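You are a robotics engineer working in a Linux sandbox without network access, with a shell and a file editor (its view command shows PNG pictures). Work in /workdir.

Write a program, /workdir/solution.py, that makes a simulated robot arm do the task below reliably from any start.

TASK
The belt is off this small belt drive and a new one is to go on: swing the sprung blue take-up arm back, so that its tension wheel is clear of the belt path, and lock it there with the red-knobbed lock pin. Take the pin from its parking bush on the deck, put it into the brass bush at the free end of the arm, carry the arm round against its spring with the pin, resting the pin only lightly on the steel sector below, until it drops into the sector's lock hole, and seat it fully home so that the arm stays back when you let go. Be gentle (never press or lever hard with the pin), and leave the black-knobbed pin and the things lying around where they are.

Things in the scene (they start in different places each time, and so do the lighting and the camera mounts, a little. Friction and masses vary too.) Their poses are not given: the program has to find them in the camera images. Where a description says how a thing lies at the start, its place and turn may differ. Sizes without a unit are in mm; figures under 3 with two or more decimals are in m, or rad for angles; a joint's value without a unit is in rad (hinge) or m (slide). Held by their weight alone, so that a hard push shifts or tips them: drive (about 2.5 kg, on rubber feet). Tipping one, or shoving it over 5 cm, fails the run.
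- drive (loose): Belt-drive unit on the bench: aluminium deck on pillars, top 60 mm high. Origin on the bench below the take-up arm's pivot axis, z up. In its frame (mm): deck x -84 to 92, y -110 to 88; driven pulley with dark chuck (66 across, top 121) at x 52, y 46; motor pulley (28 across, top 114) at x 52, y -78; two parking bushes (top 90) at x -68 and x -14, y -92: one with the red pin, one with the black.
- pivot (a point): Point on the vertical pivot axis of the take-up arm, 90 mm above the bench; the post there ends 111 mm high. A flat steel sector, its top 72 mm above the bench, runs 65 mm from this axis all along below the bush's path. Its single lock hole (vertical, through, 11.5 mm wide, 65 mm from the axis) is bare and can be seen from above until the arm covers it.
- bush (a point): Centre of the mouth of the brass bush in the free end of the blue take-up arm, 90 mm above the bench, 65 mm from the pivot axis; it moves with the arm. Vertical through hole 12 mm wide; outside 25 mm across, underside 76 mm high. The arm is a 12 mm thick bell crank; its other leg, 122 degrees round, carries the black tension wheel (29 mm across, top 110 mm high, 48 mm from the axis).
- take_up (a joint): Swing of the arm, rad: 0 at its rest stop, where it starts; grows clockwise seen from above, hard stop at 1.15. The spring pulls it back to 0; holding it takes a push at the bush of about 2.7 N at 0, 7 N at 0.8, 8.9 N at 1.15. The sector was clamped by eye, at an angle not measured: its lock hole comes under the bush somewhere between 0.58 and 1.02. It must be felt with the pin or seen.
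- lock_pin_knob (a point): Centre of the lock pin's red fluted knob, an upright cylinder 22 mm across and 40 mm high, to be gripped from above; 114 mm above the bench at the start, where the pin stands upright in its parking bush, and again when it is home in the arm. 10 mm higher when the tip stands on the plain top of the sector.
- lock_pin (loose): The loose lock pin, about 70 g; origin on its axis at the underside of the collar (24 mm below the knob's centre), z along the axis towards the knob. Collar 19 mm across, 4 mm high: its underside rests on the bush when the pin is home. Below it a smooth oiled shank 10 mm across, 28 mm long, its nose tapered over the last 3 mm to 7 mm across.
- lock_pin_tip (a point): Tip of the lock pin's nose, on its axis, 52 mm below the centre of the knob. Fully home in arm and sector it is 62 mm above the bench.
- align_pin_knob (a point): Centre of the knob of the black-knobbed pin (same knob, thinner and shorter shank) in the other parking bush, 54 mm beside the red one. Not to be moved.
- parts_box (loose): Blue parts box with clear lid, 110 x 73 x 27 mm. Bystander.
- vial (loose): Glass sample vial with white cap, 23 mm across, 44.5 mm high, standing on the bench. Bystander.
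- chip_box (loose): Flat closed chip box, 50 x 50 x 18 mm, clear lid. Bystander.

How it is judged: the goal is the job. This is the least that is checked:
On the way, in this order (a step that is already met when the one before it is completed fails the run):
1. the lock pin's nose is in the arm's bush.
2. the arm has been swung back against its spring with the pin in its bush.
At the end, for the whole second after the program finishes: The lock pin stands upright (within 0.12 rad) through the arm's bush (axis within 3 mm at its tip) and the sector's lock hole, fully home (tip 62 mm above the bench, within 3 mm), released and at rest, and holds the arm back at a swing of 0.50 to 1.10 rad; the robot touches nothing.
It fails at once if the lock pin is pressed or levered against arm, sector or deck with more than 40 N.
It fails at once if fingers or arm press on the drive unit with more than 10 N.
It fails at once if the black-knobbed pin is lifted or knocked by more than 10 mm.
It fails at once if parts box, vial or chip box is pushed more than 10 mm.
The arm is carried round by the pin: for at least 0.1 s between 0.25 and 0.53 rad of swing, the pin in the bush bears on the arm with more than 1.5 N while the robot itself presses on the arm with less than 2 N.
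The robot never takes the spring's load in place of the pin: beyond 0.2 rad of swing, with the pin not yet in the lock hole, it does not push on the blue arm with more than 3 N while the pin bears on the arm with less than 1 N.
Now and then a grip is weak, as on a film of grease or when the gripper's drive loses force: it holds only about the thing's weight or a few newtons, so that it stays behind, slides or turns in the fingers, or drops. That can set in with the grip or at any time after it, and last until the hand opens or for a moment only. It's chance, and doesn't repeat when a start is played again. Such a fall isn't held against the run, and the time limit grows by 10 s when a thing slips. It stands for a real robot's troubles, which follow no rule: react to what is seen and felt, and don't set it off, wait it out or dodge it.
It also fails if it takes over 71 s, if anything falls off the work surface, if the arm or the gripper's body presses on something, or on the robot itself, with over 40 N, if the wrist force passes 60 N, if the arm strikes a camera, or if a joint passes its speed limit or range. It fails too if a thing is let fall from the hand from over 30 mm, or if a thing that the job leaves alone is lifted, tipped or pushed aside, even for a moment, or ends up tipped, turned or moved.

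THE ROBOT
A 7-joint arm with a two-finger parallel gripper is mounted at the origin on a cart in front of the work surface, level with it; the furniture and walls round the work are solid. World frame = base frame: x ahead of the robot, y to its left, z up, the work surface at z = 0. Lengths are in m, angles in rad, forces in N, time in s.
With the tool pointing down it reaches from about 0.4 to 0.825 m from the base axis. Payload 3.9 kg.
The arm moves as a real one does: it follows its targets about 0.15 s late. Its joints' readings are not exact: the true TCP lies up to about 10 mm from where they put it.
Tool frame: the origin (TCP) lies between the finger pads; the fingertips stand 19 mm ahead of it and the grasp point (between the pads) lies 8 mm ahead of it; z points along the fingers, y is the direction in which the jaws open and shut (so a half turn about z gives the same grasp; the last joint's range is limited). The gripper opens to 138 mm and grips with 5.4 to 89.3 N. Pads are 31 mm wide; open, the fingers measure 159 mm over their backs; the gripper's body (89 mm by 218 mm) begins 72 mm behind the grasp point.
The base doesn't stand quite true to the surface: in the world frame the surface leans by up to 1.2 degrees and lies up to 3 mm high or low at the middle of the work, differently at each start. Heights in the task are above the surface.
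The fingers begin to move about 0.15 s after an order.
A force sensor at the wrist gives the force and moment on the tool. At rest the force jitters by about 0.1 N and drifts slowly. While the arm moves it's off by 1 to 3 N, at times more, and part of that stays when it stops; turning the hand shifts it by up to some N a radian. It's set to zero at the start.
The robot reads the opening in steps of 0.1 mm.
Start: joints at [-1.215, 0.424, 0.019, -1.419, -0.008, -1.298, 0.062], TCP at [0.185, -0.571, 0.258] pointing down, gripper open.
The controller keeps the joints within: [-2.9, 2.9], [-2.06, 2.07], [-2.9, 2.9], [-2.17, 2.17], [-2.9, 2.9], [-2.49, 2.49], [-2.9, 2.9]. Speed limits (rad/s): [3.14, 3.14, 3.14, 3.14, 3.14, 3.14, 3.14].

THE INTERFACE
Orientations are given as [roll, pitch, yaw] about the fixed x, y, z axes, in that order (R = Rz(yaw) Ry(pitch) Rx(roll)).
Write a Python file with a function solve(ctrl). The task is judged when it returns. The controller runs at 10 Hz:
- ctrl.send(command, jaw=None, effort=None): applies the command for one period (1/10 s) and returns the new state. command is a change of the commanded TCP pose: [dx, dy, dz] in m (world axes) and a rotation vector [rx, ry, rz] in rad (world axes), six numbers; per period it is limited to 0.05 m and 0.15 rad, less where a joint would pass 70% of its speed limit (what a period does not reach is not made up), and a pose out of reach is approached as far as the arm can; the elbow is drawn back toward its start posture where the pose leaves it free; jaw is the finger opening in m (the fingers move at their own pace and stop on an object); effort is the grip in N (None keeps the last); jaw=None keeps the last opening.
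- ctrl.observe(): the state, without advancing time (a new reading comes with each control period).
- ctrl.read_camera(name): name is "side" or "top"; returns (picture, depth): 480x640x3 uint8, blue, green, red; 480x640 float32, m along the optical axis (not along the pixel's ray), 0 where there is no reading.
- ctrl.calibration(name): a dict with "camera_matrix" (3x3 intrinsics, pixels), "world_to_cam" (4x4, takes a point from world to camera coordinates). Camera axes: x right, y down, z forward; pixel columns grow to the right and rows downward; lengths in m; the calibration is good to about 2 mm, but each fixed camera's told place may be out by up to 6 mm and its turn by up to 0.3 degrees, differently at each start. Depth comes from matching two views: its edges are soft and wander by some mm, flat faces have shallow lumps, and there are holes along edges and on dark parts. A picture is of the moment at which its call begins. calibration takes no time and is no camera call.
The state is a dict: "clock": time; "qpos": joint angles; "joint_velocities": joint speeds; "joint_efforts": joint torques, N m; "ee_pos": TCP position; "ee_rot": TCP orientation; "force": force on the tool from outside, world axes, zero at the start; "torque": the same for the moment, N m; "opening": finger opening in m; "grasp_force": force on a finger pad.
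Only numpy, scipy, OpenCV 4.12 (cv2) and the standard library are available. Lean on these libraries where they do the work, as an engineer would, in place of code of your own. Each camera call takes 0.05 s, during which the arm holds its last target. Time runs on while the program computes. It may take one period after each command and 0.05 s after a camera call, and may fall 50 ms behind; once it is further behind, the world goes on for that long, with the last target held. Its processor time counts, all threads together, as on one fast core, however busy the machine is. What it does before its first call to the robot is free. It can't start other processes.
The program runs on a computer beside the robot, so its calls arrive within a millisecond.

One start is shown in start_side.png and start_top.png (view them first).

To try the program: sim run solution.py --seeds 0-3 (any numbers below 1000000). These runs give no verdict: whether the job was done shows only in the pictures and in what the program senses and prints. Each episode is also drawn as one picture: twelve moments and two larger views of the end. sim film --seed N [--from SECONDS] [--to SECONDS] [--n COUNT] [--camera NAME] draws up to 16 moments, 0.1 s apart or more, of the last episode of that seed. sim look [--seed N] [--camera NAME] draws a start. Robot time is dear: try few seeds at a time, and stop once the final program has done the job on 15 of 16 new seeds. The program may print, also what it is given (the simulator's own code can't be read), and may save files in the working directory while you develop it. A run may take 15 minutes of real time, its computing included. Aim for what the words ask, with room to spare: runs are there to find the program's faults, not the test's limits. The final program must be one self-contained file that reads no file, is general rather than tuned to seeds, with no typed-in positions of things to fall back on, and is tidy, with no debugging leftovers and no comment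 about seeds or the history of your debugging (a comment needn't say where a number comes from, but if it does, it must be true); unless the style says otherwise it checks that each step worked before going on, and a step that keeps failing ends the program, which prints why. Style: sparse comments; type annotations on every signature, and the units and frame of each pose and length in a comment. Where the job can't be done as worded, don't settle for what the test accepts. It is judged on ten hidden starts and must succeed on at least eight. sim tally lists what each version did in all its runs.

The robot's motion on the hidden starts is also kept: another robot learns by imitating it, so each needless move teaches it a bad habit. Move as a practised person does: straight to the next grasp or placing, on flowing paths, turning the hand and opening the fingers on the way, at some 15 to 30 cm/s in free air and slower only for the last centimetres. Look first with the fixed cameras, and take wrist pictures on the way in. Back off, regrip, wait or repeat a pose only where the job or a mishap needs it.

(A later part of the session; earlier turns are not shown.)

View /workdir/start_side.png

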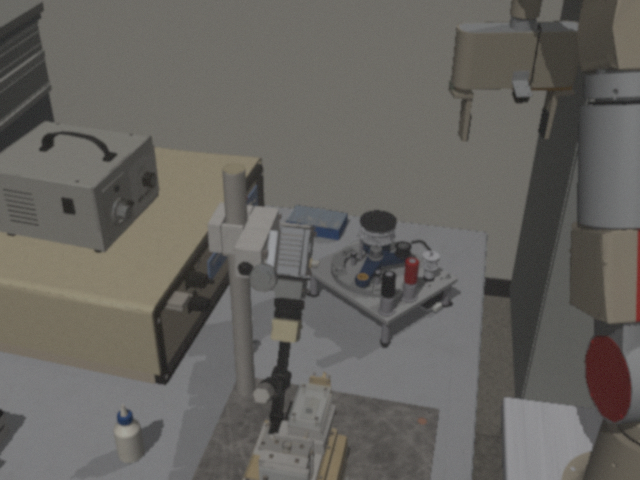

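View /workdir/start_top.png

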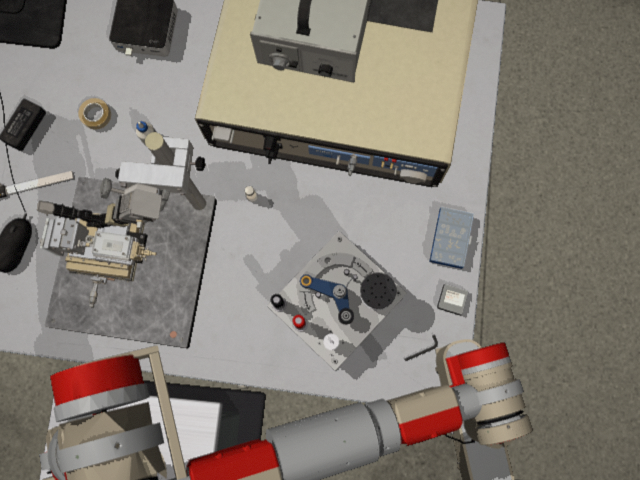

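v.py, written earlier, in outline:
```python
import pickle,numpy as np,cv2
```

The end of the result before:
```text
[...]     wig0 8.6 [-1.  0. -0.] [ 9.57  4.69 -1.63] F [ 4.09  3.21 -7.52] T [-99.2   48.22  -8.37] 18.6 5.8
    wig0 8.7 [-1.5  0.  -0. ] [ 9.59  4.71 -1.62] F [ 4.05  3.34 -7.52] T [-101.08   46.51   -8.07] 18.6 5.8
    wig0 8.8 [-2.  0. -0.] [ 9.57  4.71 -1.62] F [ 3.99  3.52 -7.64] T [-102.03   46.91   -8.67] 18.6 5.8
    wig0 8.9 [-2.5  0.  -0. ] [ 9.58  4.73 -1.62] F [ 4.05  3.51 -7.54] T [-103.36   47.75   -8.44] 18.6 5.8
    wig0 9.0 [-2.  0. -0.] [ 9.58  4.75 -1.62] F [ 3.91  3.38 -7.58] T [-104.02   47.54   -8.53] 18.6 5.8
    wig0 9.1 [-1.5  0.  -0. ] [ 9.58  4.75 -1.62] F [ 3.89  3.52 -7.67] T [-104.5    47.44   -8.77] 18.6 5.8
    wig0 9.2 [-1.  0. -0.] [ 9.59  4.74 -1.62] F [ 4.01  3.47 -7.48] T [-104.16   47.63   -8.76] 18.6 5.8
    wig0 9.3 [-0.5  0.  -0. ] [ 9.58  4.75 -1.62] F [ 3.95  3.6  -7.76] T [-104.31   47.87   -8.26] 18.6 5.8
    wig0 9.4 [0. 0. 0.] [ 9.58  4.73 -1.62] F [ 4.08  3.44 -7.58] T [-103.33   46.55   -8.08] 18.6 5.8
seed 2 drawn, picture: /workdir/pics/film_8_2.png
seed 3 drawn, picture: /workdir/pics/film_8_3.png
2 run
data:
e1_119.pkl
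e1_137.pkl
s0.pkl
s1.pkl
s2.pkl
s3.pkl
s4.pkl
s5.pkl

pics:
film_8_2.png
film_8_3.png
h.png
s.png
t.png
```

```bash
cd /workdir; cat > v2.py <<'E'
import pickle,numpy as np,cv2,sys
from scipy.spatial.transform import Rotation
rows=[]
for f in sys.argv[1:]:
    d=pickle.load(open(f,'rb'));row=[]
    for k,c in((1,'top'),(1,'side'),(2,'side'),(3,'side')):
        s=d['shots'][k][0];im=d['shots'][k][1 if c=='top' else 2][0];cal=d[c+'_cal']
        def pr(p):
            q=cal['camera_matrix']@(cal['world_to_cam']@np.r_[p,1])[:3];return q[:2]/q[2]
        w=125 if c=='top' else 62;z=250//w
        u,v=pr(d['g']+[0,0,.03]).astype(int)
        o=cv2.resize(im[v-w:v+w,u-w:u+w],None,fx=z,fy=z,interpolation=cv2.INTER_CUBIC)
        o=cv2.convertScaleAbs(o,alpha=1.4)
        R=Rotation.from_euler('xyz',s['ee_rot']).as_matrix()
        for sy in(-1,1):
          for sx in (-1,1):
            q=(pr(s['ee_pos']+R@[sx*.0155,sy*s['opening']/2,.019])-[u-w,v-w]+.5)*z
            cv2.circle(o,tuple(q.astype(int)),2,(0,255,0),-1)
        cv2.circle(o,tuple(((pr(d['g']+[0,0,.018])-[u-w,v-w]+.5)*z).astype(int)),2,(255,255,0),-1)
        row.append(cv2.resize(o,(500,500)))
    rows.append(np.hstack(row))
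cv2.imwrite('pics/t.png',np.vstack(rows))
E
python3 v2.py data/e1_119.pkl data/e1_137.pkl
```

View /workdir/pics/t.png

View /workdir/pics/film_8_3.png

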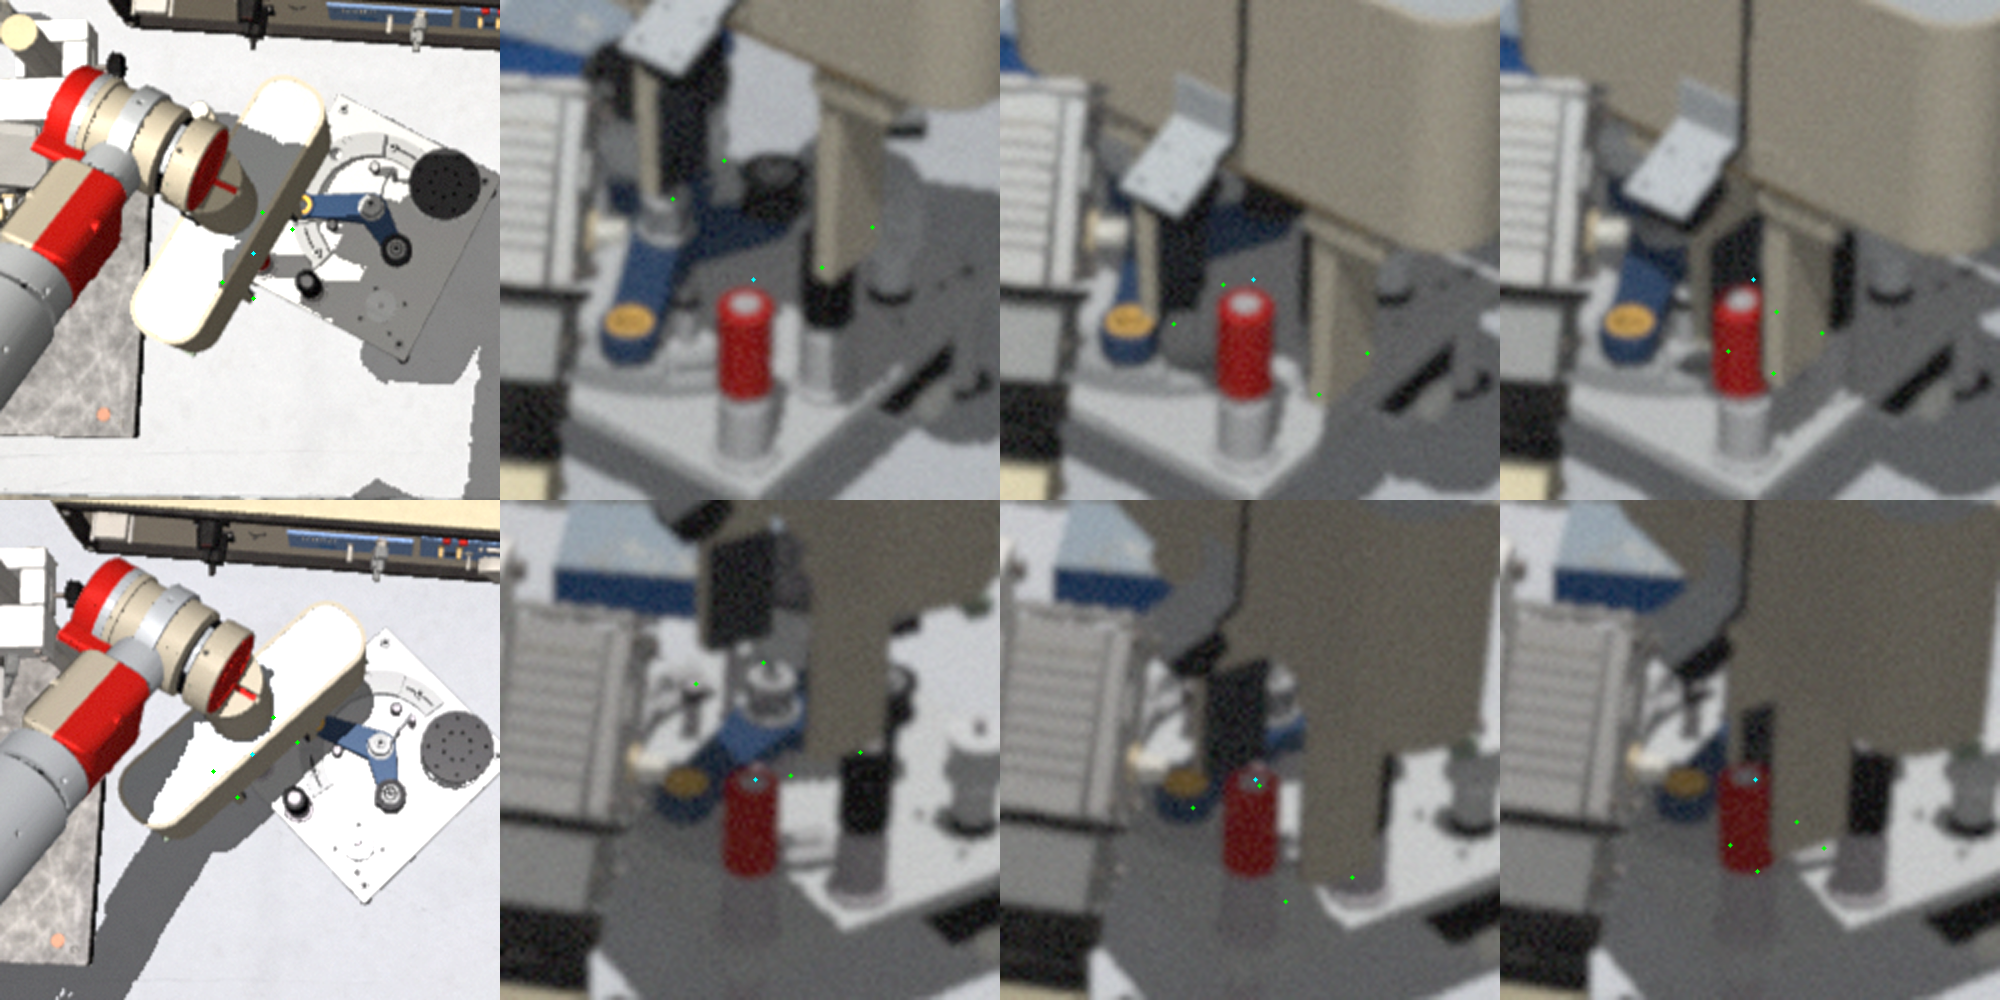

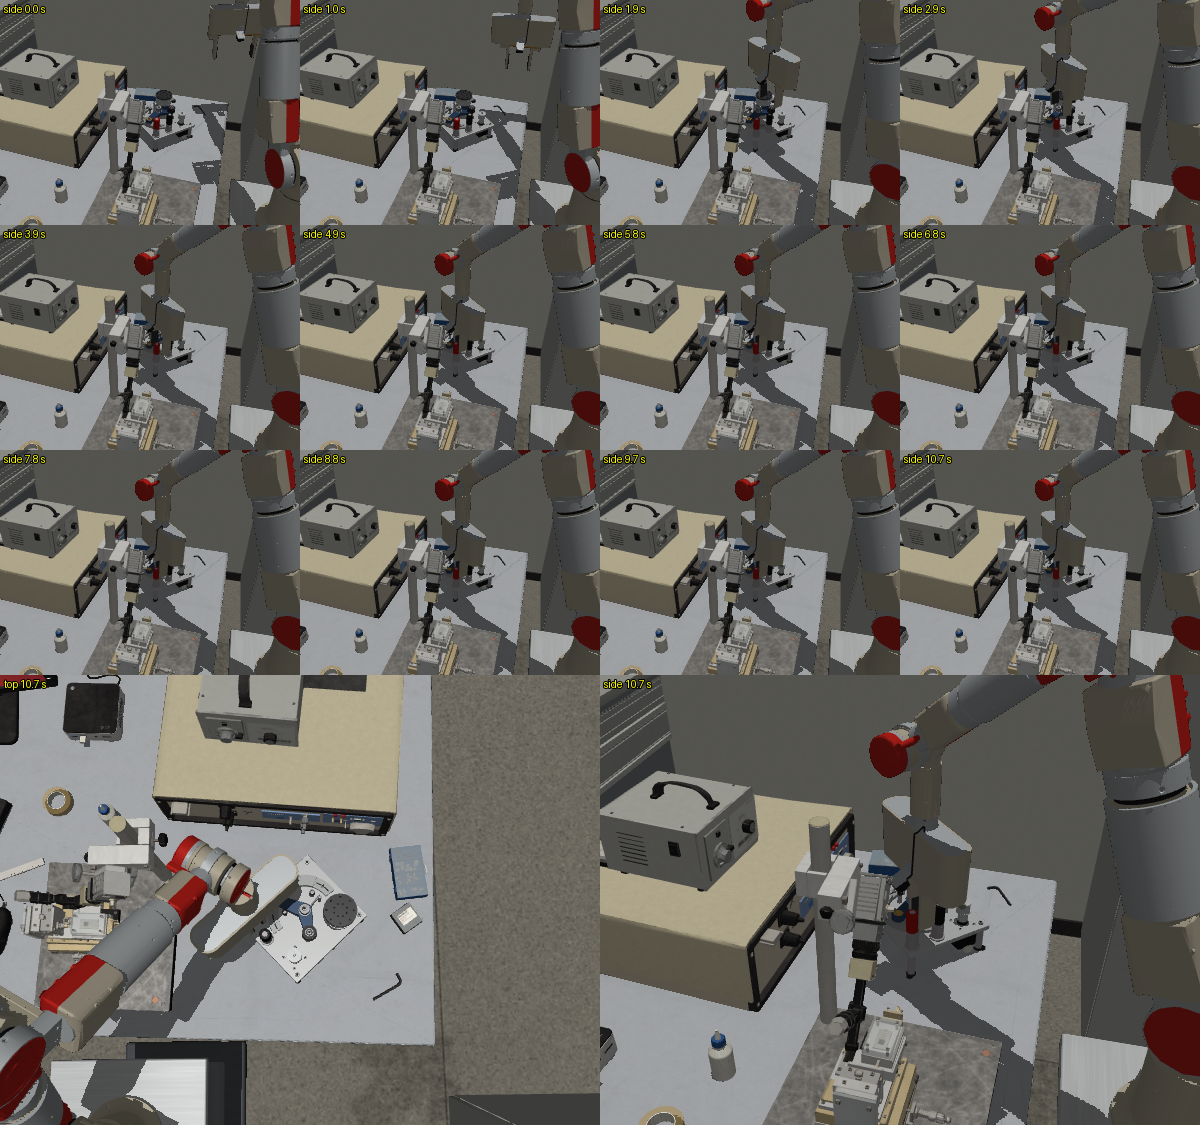

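```bash
cd /workdir; cat > v3.py <<'E'
import pickle,numpy as np,cv2,sys
from v import cloud
from scipy.spatial.transform import Rotation
rows=[]
for f in sys.argv[1:]:
    d=pickle.load(open(f,'rb'));row=[]
    for k in(1,2):
        s=d['shots'][k][0];im,dep=d['shots'][k][1];cal=d['top_cal']
        R=Rotation.from_euler('xyz',s['ee_rot']).as_matrix()
        Q=(cloud(dep,cal)-s['ee_pos'])@R
        m=(abs(Q[...,0])<.015)&(abs(abs(Q[...,1])-.075)<.015)&(Q[...,2]<-.06)&(Q[...,2]>-.2)
        zt=np.median(Q[m][:,2]);print(zt)
        x,y=np.meshgrid(np.arange(-.09,.09,.0005),np.arange(-.14,.14,.0005))
        W=np.dstack([x,y,x*0+zt])@R.T+s['ee_pos'];T=cal['world_to_cam'];p=(W@T[:3,:3].T+T[:3,3])@cal['camera_matrix'].T;p=(p[...,:2]/p[...,2:]).astype(np.float32)
        h=cv2.applyColorMap(np.clip(128-(Q[...,2]-zt)/.04*128,0,255).astype(np.uint8),cv2.COLORMAP_TURBO);h[dep==0]=0
        for a in (im,h):
            o=cv2.remap(a,p,None,1);o[::40,::4]=(0,255,0);o[::4,20::40]=(0,255,0);o[280]=255;o[:,180]=255;row.append(o)
    rows.append(np.hstack(row))
cv2.imwrite('pics/t.png',np.vstack(rows))
E
python3 v3.py data/e1_119.pkl data/e1_137.pkl
cat > e2.py <<'E'
import numpy as np
from scipy.spatial.transform import Rotation
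np.set_printoptions(precision=2,suppress=True,linewidth=200)
def solve(ctrl):
    s=ctrl.observe();c=np.array([.185,-.571,.258]);g=np.array([.46,-.3,.22]);c0=c.copy()
    M=Rotation.from_euler('z',np.arctan2(-.3,.46)).as_matrix()
    def go(p,rz=0):
        nonlocal c,s
        s=ctrl.send(np.r_[p-c,0,0,rz]);c=p.copy()
    def log(t,r): print(t,'ref',r*1e3,'cmd',(c-g)@M*1e3,'pos',(s['ee_pos']-g)@M*1e3,'tilt',Rotation.from_euler('xyz',s['ee_rot']).as_matrix()[:2,2]@M[:2,:2]*1e3,'F',s['force']@M,'T',s['torque']@M/.23)
    for i in range(1,21): u=i/20;go(c0+(g-c0)*u*u*(3-2*u),-.05)
    for i in range(14): go(g);log('hold',g*0)
    r=np.zeros(3)
    for a in range(3):
        for d in [.001]*8+[0]*5+[-.001]*8+[0]*5:
            r[a]+=d;go(g+M@r);log('ax%d'%a,r)
E
sim run e2.py --seeds 4
```

View /workdir/pics/t.png

```text
-0.18332137475029997
-0.18333409257719047
-0.18358683547418977
-0.18417982275338074
seed 4: ran (12.5 s)
  peaks (forces smoothed over 0.04 s; joint_speed as a share of its limit): {'wrist_N': 1.58, 'joint_speed': 0.33}
  printed:
    hold ref [ 0. -0.  0.] cmd [0. 0. 0.] pos [-6.82  4.61  0.87] tilt [-6.03  2.43] F [-1.91  2.79  0.28] T [ 0.48  0.3  -0.01]
    hold ref [ 0. -0.  0.] cmd [0. 0. 0.] pos [-5.65  5.56  0.79] tilt [-4.98  2.11] F [-2.41  3.52  0.21] T [0.62 0.48 0.04]
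    hold ref [ 0. -0.  0.] cmd [0. 0. 0.] pos [-3.41  3.65  0.62] tilt [-2.29  1.02] F [-2.37  2.77 -0.03] T [0.37 0.37 0.03]
    hold ref [ 0. -0.  0.] cmd [0. 0. 0.] pos [-2.06  1.46  0.13] tilt [-1.53  0.55] F [-1.78  2.94 -0.14] T [0.4  0.34 0.01]
    hold ref [ 0. -0.  0.] cmd [0. 0. 0.] pos [-1.22 -1.06 -0.27] tilt [-1.23  0.37] F [-1.74  3.08 -0.23] T [0.46 0.36 0.05]
    hold ref [ 0. -0.  0.] cmd [0. 0. 0.] pos [-0.86 -2.73 -0.5 ] tilt [-1.22 -0.18] F [-2.42  2.35  0.01] T [ 0.12  0.46 -0.08]
    hold ref [ 0. -0.  0.] cmd [0. 0. 0.] pos [-0.59 -1.57 -0.56] tilt [-1.09  0.12] F [-2.24  2.98 -0.05] T [0.45 0.43 0.03]
    hold ref [ 0. -0.  0.] cmd [0. 0. 0.] pos [-0.3  -1.78 -0.56] tilt [-0.44  0.08] F [-2.09  2.84  0.16] T [ 0.41  0.36 -0.02]
    hold ref [ 0. -0.  0.] cmd [0. 0. 0.] pos [-0.25 -2.41 -0.53] tilt [-0.3  -0.21] F [-2.    2.21  0.29] T [0.02 0.36 0.02]
    hold ref [ 0. -0.  0.] cmd [0. 0. 0.] pos [-0.22 -1.61 -0.54] tilt [-0.27  0.13] F [-1.86  2.98 -0.11] T [0.4  0.33 0.06]
    hold ref [ 0. -0.  0.] cmd [0. 0. 0.] pos [-0.22 -1.36 -0.53] tilt [-0.26  0.1 ] F [-1.96  2.61  0.13] T [0.34 0.35 0.02]
    hold ref [ 0. -0.  0.] cmd [0. 0. 0.] pos [-0.2  -0.96 -0.54] tilt [-0.28  0.22] F [-1.81  2.55  0.11] T [ 0.26  0.36 -0.03]
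    hold ref [ 0. -0.  0.] cmd [0. 0. 0.] pos [-0.1   0.06 -0.62] tilt [-0.32  0.86] F [-1.79  3.13  0.38] T [0.43 0.37 0.03]
    hold ref [ 0. -0.  0.] cmd [0. 0. 0.] pos [-0.02  0.39 -0.65] tilt [-0.37  0.64] F [-1.59  3.16  0.2 ] T [0.45 0.32 0.01]
    ax0 ref [1. 0. 0.] cmd [ 1. -0.  0.] pos [ 0.04  0.59 -0.65] tilt [-0.36  0.28] F [-1.54  3.13  0.1 ] T [ 0.41  0.35 -0.01]
    ax0 ref [2. 0. 0.] cmd [2. 0. 0.] pos [ 0.67  0.95 -0.39] tilt [0.52 0.25] F [-1.6   3.37  0.12] T [0.4  0.32 0.  ]
    ax0 ref [3. 0. 0.] cmd [ 3. -0.  0.] pos [ 2.04  1.38 -0.23] tilt [1.69 0.19] F [-2.12  2.98 -0.02] T [0.38 0.43 0.06]
    ax0 ref [4. 0. 0.] cmd [ 4. -0.  0.] pos [ 3.3   1.54 -0.31] tilt [2.39 0.29] F [-2.2   3.    0.08] T [0.44 0.42 0.02]
    ax0 ref [5. 0. 0.] cmd [ 5. -0.  0.] pos [ 4.21  1.17 -0.38] tilt [1.98 0.07] F [-2.3   3.07 -0.31] T [0.4  0.41 0.04]
    ax0 ref [6. 0. 0.] cmd [ 6. -0.  0.] pos [ 4.97  0.86 -0.45] tilt [1.18 0.01] F [-2.02  2.8  -0.15] T [0.4  0.38 0.03]
    ax0 ref [7. 0. 0.] cmd [ 7. -0.  0.] pos [ 5.84  0.61 -0.47] tilt [ 0.72 -0.03] F [-2.1   2.75 -0.13] T [ 0.36  0.42 -0.  ]
    ax0 ref [8. 0. 0.] cmd [8. 0. 0.] pos [ 6.76  0.47 -0.49] tilt [ 0.45 -0.04] F [-1.89  2.74  0.  ] T [0.37 0.38 0.02]
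    ax0 ref [8. 0. 0.] cmd [8. 0. 0.] pos [ 7.64  0.37 -0.49] tilt [ 0.39 -0.06] F [-1.64  2.63 -0.31] T [0.31 0.27 0.04]
    ax0 ref [8. 0. 0.] cmd [8. 0. 0.] pos [ 7.94  0.33 -0.49] tilt [ 0.19 -0.06] F [-1.83  2.7   0.08] T [0.36 0.34 0.05]
    ax0 ref [8. 0. 0.] cmd [8. 0. 0.] pos [ 8.01  0.31 -0.49] tilt [ 0.1  -0.07] F [-1.86  2.83 -0.1 ] T [0.37 0.36 0.03]
    ax0 ref [8. 0. 0.] cmd [8. 0. 0.] pos [ 8.02  0.33 -0.48] tilt [ 0.06 -0.06] F [-1.95  2.78 -0.09] T [0.38 0.35 0.03]
    ax0 ref [8. 0. 0.] cmd [8. 0. 0.] pos [ 8.04  0.33 -0.48] tilt [ 0.05 -0.06] F [-1.77  2.77  0.01] T [0.37 0.37 0.  ]
    ax0 ref [7. 0. 0.] cmd [ 7. -0.  0.] pos [ 8.06  0.35 -0.5 ] tilt [ 0.04 -0.08] F [-1.87  2.65 -0.03] T [0.38 0.36 0.03]
    ax0 ref [6. 0. 0.] cmd [ 6. -0.  0.] pos [ 8.07  0.38 -0.49] tilt [ 0.05 -0.09] F [-1.77  2.8  -0.1 ] T [0.39 0.35 0.04]
    ax0 ref [5. 0. 0.] cmd [ 5. -0.  0.] pos [ 8.06  0.37 -0.5 ] tilt [ 0.01 -0.09] F [-1.9   2.82  0.01] T [0.38 0.37 0.01]
    ax0 ref [4. 0. 0.] cmd [ 4. -0.  0.] pos [ 8.08  0.36 -0.49] tilt [ 0.11 -0.1 ] F [-2.14  2.96  0.32] T [0.41 0.46 0.01]
    ax0 ref [3. 0. 0.] cmd [ 3. -0.  0.] pos [ 7.06  0.33 -1.45] tilt [ 0.28 -0.02] F [-1.63  2.97 -0.27] T [0.42 0.33 0.01]
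    ax0 ref [2. 0. 0.] cmd [2. 0. 0.] pos [ 4.43  0.13 -1.37] tilt [-2.3  -0.13] F [-2.37  3.02  0.32] T [0.41 0.57 0.01]
    ax0 ref [1. 0. 0.] cmd [ 1. -0.  0.] pos [ 3.1   0.04 -1.  ] tilt [-1.21 -0.01] F [-2.03  3.1  -0.04] T [0.41 0.35 0.03]
    ax0 ref [0. 0. 0.] cmd [0. 0. 0.] pos [ 1.81 -0.03 -0.69] tilt [-0.61  0.1 ] F [-1.76  2.98  0.11] T [0.38 0.34 0.03]
    ax0 ref [0. 0. 0.] cmd [0. 0. 0.] pos [ 0.74  0.21 -0.5 ] tilt [-0.31  0.18] F [-2.15  3.27 -0.16] T [0.41 0.45 0.03]
    ax0 ref [0. 0. 0.] cmd [0. 0. 0.] pos [ 0.32  0.4  -0.41] tilt [0.03 0.19] F [-1.89  2.92 -0.05] T [0.35 0.38 0.05]
    ax0 ref [0. 0. 0.] cmd [0. 0. 0.] pos [ 0.18  0.59 -0.42] tilt [0.1  0.21] F [-1.98  2.91 -0.23] T [0.37 0.38 0.01]
    ax0 ref [0. 0. 0.] cmd [0. 0. 0.] pos [ 0.11  0.66 -0.45] tilt [0.07 0.2 ] F [-1.93  2.9  -0.07] T [0.38 0.37 0.02]
    ax0 ref [0. 0. 0.] cmd [0. 0. 0.] pos [ 0.08  0.68 -0.47] tilt [0.04 0.2 ] F [-1.96  2.95 -0.22] T [0.35 0.4  0.04]
    ax1 ref [0. 1. 0.] cmd [0. 1. 0.] pos [ 0.06  0.68 -0.48] tilt [0.04 0.15] F [-2.07  2.89 -0.24] T [0.33 0.37 0.04]
    ax1 ref [0. 2. 0.] cmd [-0.  2.  0.] pos [ 0.02  1.23 -0.48] tilt [0.01 0.21] F [-1.83  3.1  -0.09] T [0.38 0.35 0.02]
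    ax1 ref [0. 3. 0.] cmd [0. 3. 0.] pos [-0.03  1.94 -0.47] tilt [-0.03  0.15] F [-1.89  2.82  0.19] T [0.46 0.39 0.03]
    ax1 ref [0. 4. 0.] cmd [0. 4. 0.] pos [-0.03  2.53 -0.43] tilt [ 0.03 -0.45] F [-1.64  2.31  0.36] T [0.31 0.34 0.04]
    ax1 ref [0. 5. 0.] cmd [0. 5. 0.] pos [-0.06  3.33 -0.42] tilt [ 0.03 -0.54] F [-1.92  2.74  0.01] T [0.35 0.35 0.01]
    ax1 ref [0. 6. 0.] cmd [0. 6. 0.] pos [-0.08  4.08 -0.4 ] tilt [ 0.07 -0.7 ] F [-1.93  2.82  0.31] T [0.35 0.39 0.04]
    ax1 ref [0. 7. 0.] cmd [0. 7. 0.] pos [-0.1   4.92 -0.39] tilt [ 0.04 -0.86] F [-1.56  2.34 -0.07] T [0.25 0.35 0.03]
    ax1 ref [0. 8. 0.] cmd [-0.  8.  0.] pos [-0.03  6.55 -0.44] tilt [ 0.03 -0.37] F [-1.99  3.08 -0.03] T [ 0.46  0.36 -0.01]
    ax1 ref [0. 8. 0.] cmd [-0.  8.  0.] pos [ 0.01  7.73 -0.44] tilt [ 0.05 -0.07] F [-1.52  3.12 -0.02] T [0.39 0.33 0.01]
    ax1 ref [0. 8. 0.] cmd [-0.  8.  0.] pos [ 0.02  8.2  -0.45] tilt [0.05 0.02] F [-1.6   2.66 -0.11] T [0.38 0.34 0.  ]
    ax1 ref [0. 8. 0.] cmd [-0.  8.  0.] pos [ 0.02  8.31 -0.46] tilt [0.03 0.04] F [-1.66  2.57  0.11] T [0.34 0.33 0.01]
    ax1 ref [0. 8. 0.] cmd [-0.  8.  0.] pos [ 0.03  8.34 -0.46] tilt [0.03 0.06] F [-1.59  2.68  0.07] T [0.36 0.32 0.02]
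    ax1 ref [0. 8. 0.] cmd [-0.  8.  0.] pos [ 0.03  8.36 -0.46] tilt [0.04 0.09] F [-1.5   2.78  0.08] T [0.36 0.33 0.01]
    ax1 ref [0. 7. 0.] cmd [0. 7. 0.] pos [ 0.03  8.37 -0.46] tilt [0.04 0.09] F [-1.54  2.8   0.09] T [ 0.37  0.3  -0.01]
    ax1 ref [0. 6. 0.] cmd [0. 6. 0.] pos [ 0.04  8.36 -0.46] tilt [0.06 0.09] F [-1.66  2.8  -0.02] T [0.37 0.34 0.  ]
    ax1 ref [0. 5. 0.] cmd [0. 5. 0.] pos [ 0.04  8.21 -0.46] tilt [0.06 0.16] F [-1.63  3.09 -0.04] T [0.4  0.3  0.03]
    ax1 ref [0. 4. 0.] cmd [0. 4. 0.] pos [ 0.05  7.2  -0.45] tilt [0.05 0.1 ] F [-1.73  2.89 -0.22] T [0.35 0.32 0.04]
    ax1 ref [0. 3. 0.] cmd [0. 3. 0.] pos [ 0.07  6.07 -0.45] tilt [0.06 0.09] F [-1.53  3.16 -0.4 ] T [0.38 0.32 0.01]
    ax1 ref [0. 2. 0.] cmd [-0.  2.  0.] pos [ 0.07  4.91 -0.47] tilt [0.03 0.08] F [-1.73  3.49 -0.22] T [ 0.41  0.37 -0.01]
    ax1 ref [0. 1. 0.] cmd [0. 1. 0.] pos [ 0.09  3.82 -0.46] tilt [0.05 0.1 ] F [-2.13  3.45 -0.14] T [0.43 0.35 0.  ]
    ax1 ref [0. 0. 0.] cmd [0. 0. 0.] pos [ 0.1   2.79 -0.45] tilt [0.06 0.08] F [-1.93  2.93 -0.27] T [0.39 0.38 0.03]
    ax1 ref [0. 0. 0.] cmd [0. 0. 0.] pos [ 0.1   1.87 -0.45] tilt [0.06 0.04] F [-1.77  3.17 -0.27] T [0.37 0.38 0.02]
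    ax1 ref [0. 0. 0.] cmd [0. 0. 0.] pos [ 0.06  1.38 -0.45] tilt [ 0.03 -0.01] F [-2.08  3.66  0.06] T [0.5  0.37 0.06]
    ax1 ref [0. 0. 0.] cmd [0. 0. 0.] pos [ 0.01  0.57 -0.39] tilt [ 0.11 -0.47] F [-2.08  3.16 -0.13] T [0.4  0.36 0.01]
    ax1 ref [0. 0. 0.] cmd [0. 0. 0.] pos [-0.02  0.39 -0.38] tilt [ 0.1  -0.55] F [-2.11  3.19 -0.15] T [ 0.41  0.39 -0.  ]
    ax1 ref [0. 0. 0.] cmd [0. 0. 0.] pos [-0.02  0.28 -0.38] tilt [ 0.12 -0.61] F [-1.86  3.09 -0.26] T [0.39 0.38 0.01]
    ax2 ref [0. 0. 1.] cmd [0. 0. 1.] pos [-0.03  0.24 -0.38] tilt [ 0.11 -0.63] F [-1.84  3.18 -0.28] T [ 0.41  0.37 -0.02]
    ax2 ref [0. 0. 2.] cmd [0. 0. 2.] pos [-0.03  0.2  -0.38] tilt [ 0.08 -0.62] F [-1.78  3.17 -0.15] T [0.4  0.38 0.02]
    ax2 ref [0. 0. 3.] cmd [0. 0. 3.] pos [-0.34  0.14 -0.33] tilt [-0.76 -0.64] F [-1.38  3.33 -0.15] T [ 0.42  0.18 -0.02]
    ax2 ref [0. 0. 4.] cmd [0. 0. 4.] pos [-1.35 -0.02  0.38] tilt [-2.72 -0.75] F [-1.54  2.92 -0.19] T [0.38 0.24 0.01]
    ax2 ref [0. 0. 5.] cmd [0. 0. 5.] pos [-2.3  -0.13  0.94] tilt [-4.65 -0.83] F [-1.61  2.87  0.32] T [0.37 0.3  0.01]
    ax2 ref [0. 0. 6.] cmd [0. 0. 6.] pos [-2.46 -0.2   1.99] tilt [-5.11 -0.8 ] F [-2.29  3.    0.09] T [ 0.41  0.39 -0.  ]
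    ax2 ref [0. 0. 7.] cmd [0. 0. 7.] pos [-1.37 -0.19  3.99] tilt [-2.57 -0.65] F [-1.85  2.7  -0.04] T [0.35 0.35 0.04]
    ax2 ref [0. 0. 8.] cmd [0. 0. 8.] pos [-0.83 -0.21  5.48] tilt [-1.46 -0.55] F [-2.19  2.89  0.01] T [0.38 0.39 0.01]
    ax2 ref [0. 0. 8.] cmd [0. 0. 8.] pos [-0.47 -0.26  6.71] tilt [-0.66 -0.5 ] F [-1.88  2.72  0.2 ] T [0.34 0.37 0.03]
    ax2 ref [0. 0. 8.] cmd [0. 0. 8.] pos [-0.29 -0.27  7.25] tilt [-0.31 -0.45] F [-1.83  2.74  0.09] T [0.36 0.35 0.04]
    ax2 ref [0. 0. 8.] cmd [0. 0. 8.] pos [-0.22 -0.32  7.4 ] tilt [-0.22 -0.46] F [-1.74  2.79  0.08] T [0.35 0.34 0.04]
    ax2 ref [0. 0. 8.] cmd [0. 0. 8.] pos [-0.17 -0.34  7.46] tilt [-0.17 -0.45] F [-1.63  2.75 -0.02] T [0.35 0.33 0.01]
    ax2 ref [0. 0. 8.] cmd [0. 0. 8.] pos [-0.13 -0.36  7.51] tilt [-0.09 -0.44] F [-1.72  2.62 -0.1 ] T [ 0.36  0.31 -0.  ]
    ax2 ref [0. 0. 7.] cmd [0. 0. 7.] pos [-0.13 -0.39  7.5 ] tilt [-0.09 -0.44] F [-1.7   2.68 -0.05] T [0.37 0.34 0.02]
    ax2 ref [0. 0. 6.] cmd [0. 0. 6.] pos [-0.12 -0.39  7.52] tilt [-0.04 -0.44] F [-1.66  2.92 -0.06] T [0.38 0.32 0.01]
    ax2 ref [0. 0. 5.] cmd [0. 0. 5.] pos [ 0.35 -0.37  7.5 ] tilt [ 1.36 -0.36] F [-2.1   3.37  0.11] T [0.41 0.42 0.01]
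    ax2 ref [0. 0. 4.] cmd [0. 0. 4.] pos [1.4  0.1  7.47] tilt [4.45 0.09] F [-2.14  2.85 -0.08] T [0.4  0.42 0.02]
    ax2 ref [0. 0. 3.] cmd [0. 0. 3.] pos [2.35 0.35 7.48] tilt [7.3  0.35] F [-2.25  2.65  0.06] T [0.31 0.43 0.03]
    ax2 ref [0. 0. 2.] cmd [0. 0. 2.] pos [2.94 0.48 7.14] tilt [9.72 0.55] F [-1.67  2.6   0.44] T [0.43 0.22 0.03]
    ax2 ref [0. 0. 1.] cmd [0. 0. 1.] pos [1.51 0.36 5.59] tilt [7.06 0.38] F [-2.32  2.83 -0.22] T [0.37 0.56 0.01]
    ax2 ref [0. 0. 0.] cmd [0. 0. 0.] pos [1.11 0.33 3.87] tilt [5.91 0.28] F [-1.74  2.82 -0.16] T [0.35 0.37 0.  ]
    ax2 ref [0. 0. 0.] cmd [0. 0. 0.] pos [0.55 0.3  1.81] tilt [3.4  0.11] F [-1.7   2.67 -0.15] T [0.36 0.39 0.03]
    ax2 ref [0. 0. 0.] cmd [0. 0. 0.] pos [0.33 0.28 0.66] tilt [ 1.93 -0.01] F [-2.4   2.96  0.15] T [0.42 0.44 0.03]
    ax2 ref [0. 0. 0.] cmd [0. 0. 0.] pos [0.22 0.27 0.09] tilt [ 1.06 -0.08] F [-1.96  3.14  0.02] T [0.4  0.38 0.02]
    ax2 ref [0. 0. 0.] cmd [0. 0. 0.] pos [ 0.14  0.28 -0.21] tilt [ 0.56 -0.1 ] F [-2.07  3.06  0.07] T [ 0.41  0.4  -0.  ]
    ax2 ref [0. 0. 0.] cmd [0. 0. 0.] pos [ 0.1   0.27 -0.35] tilt [ 0.28 -0.12] F [-2.01  3.01  0.05] T [0.42 0.38 0.02]
seed 4 drawn, picture: /workdir/pics/film_9_4.png
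1 run
```

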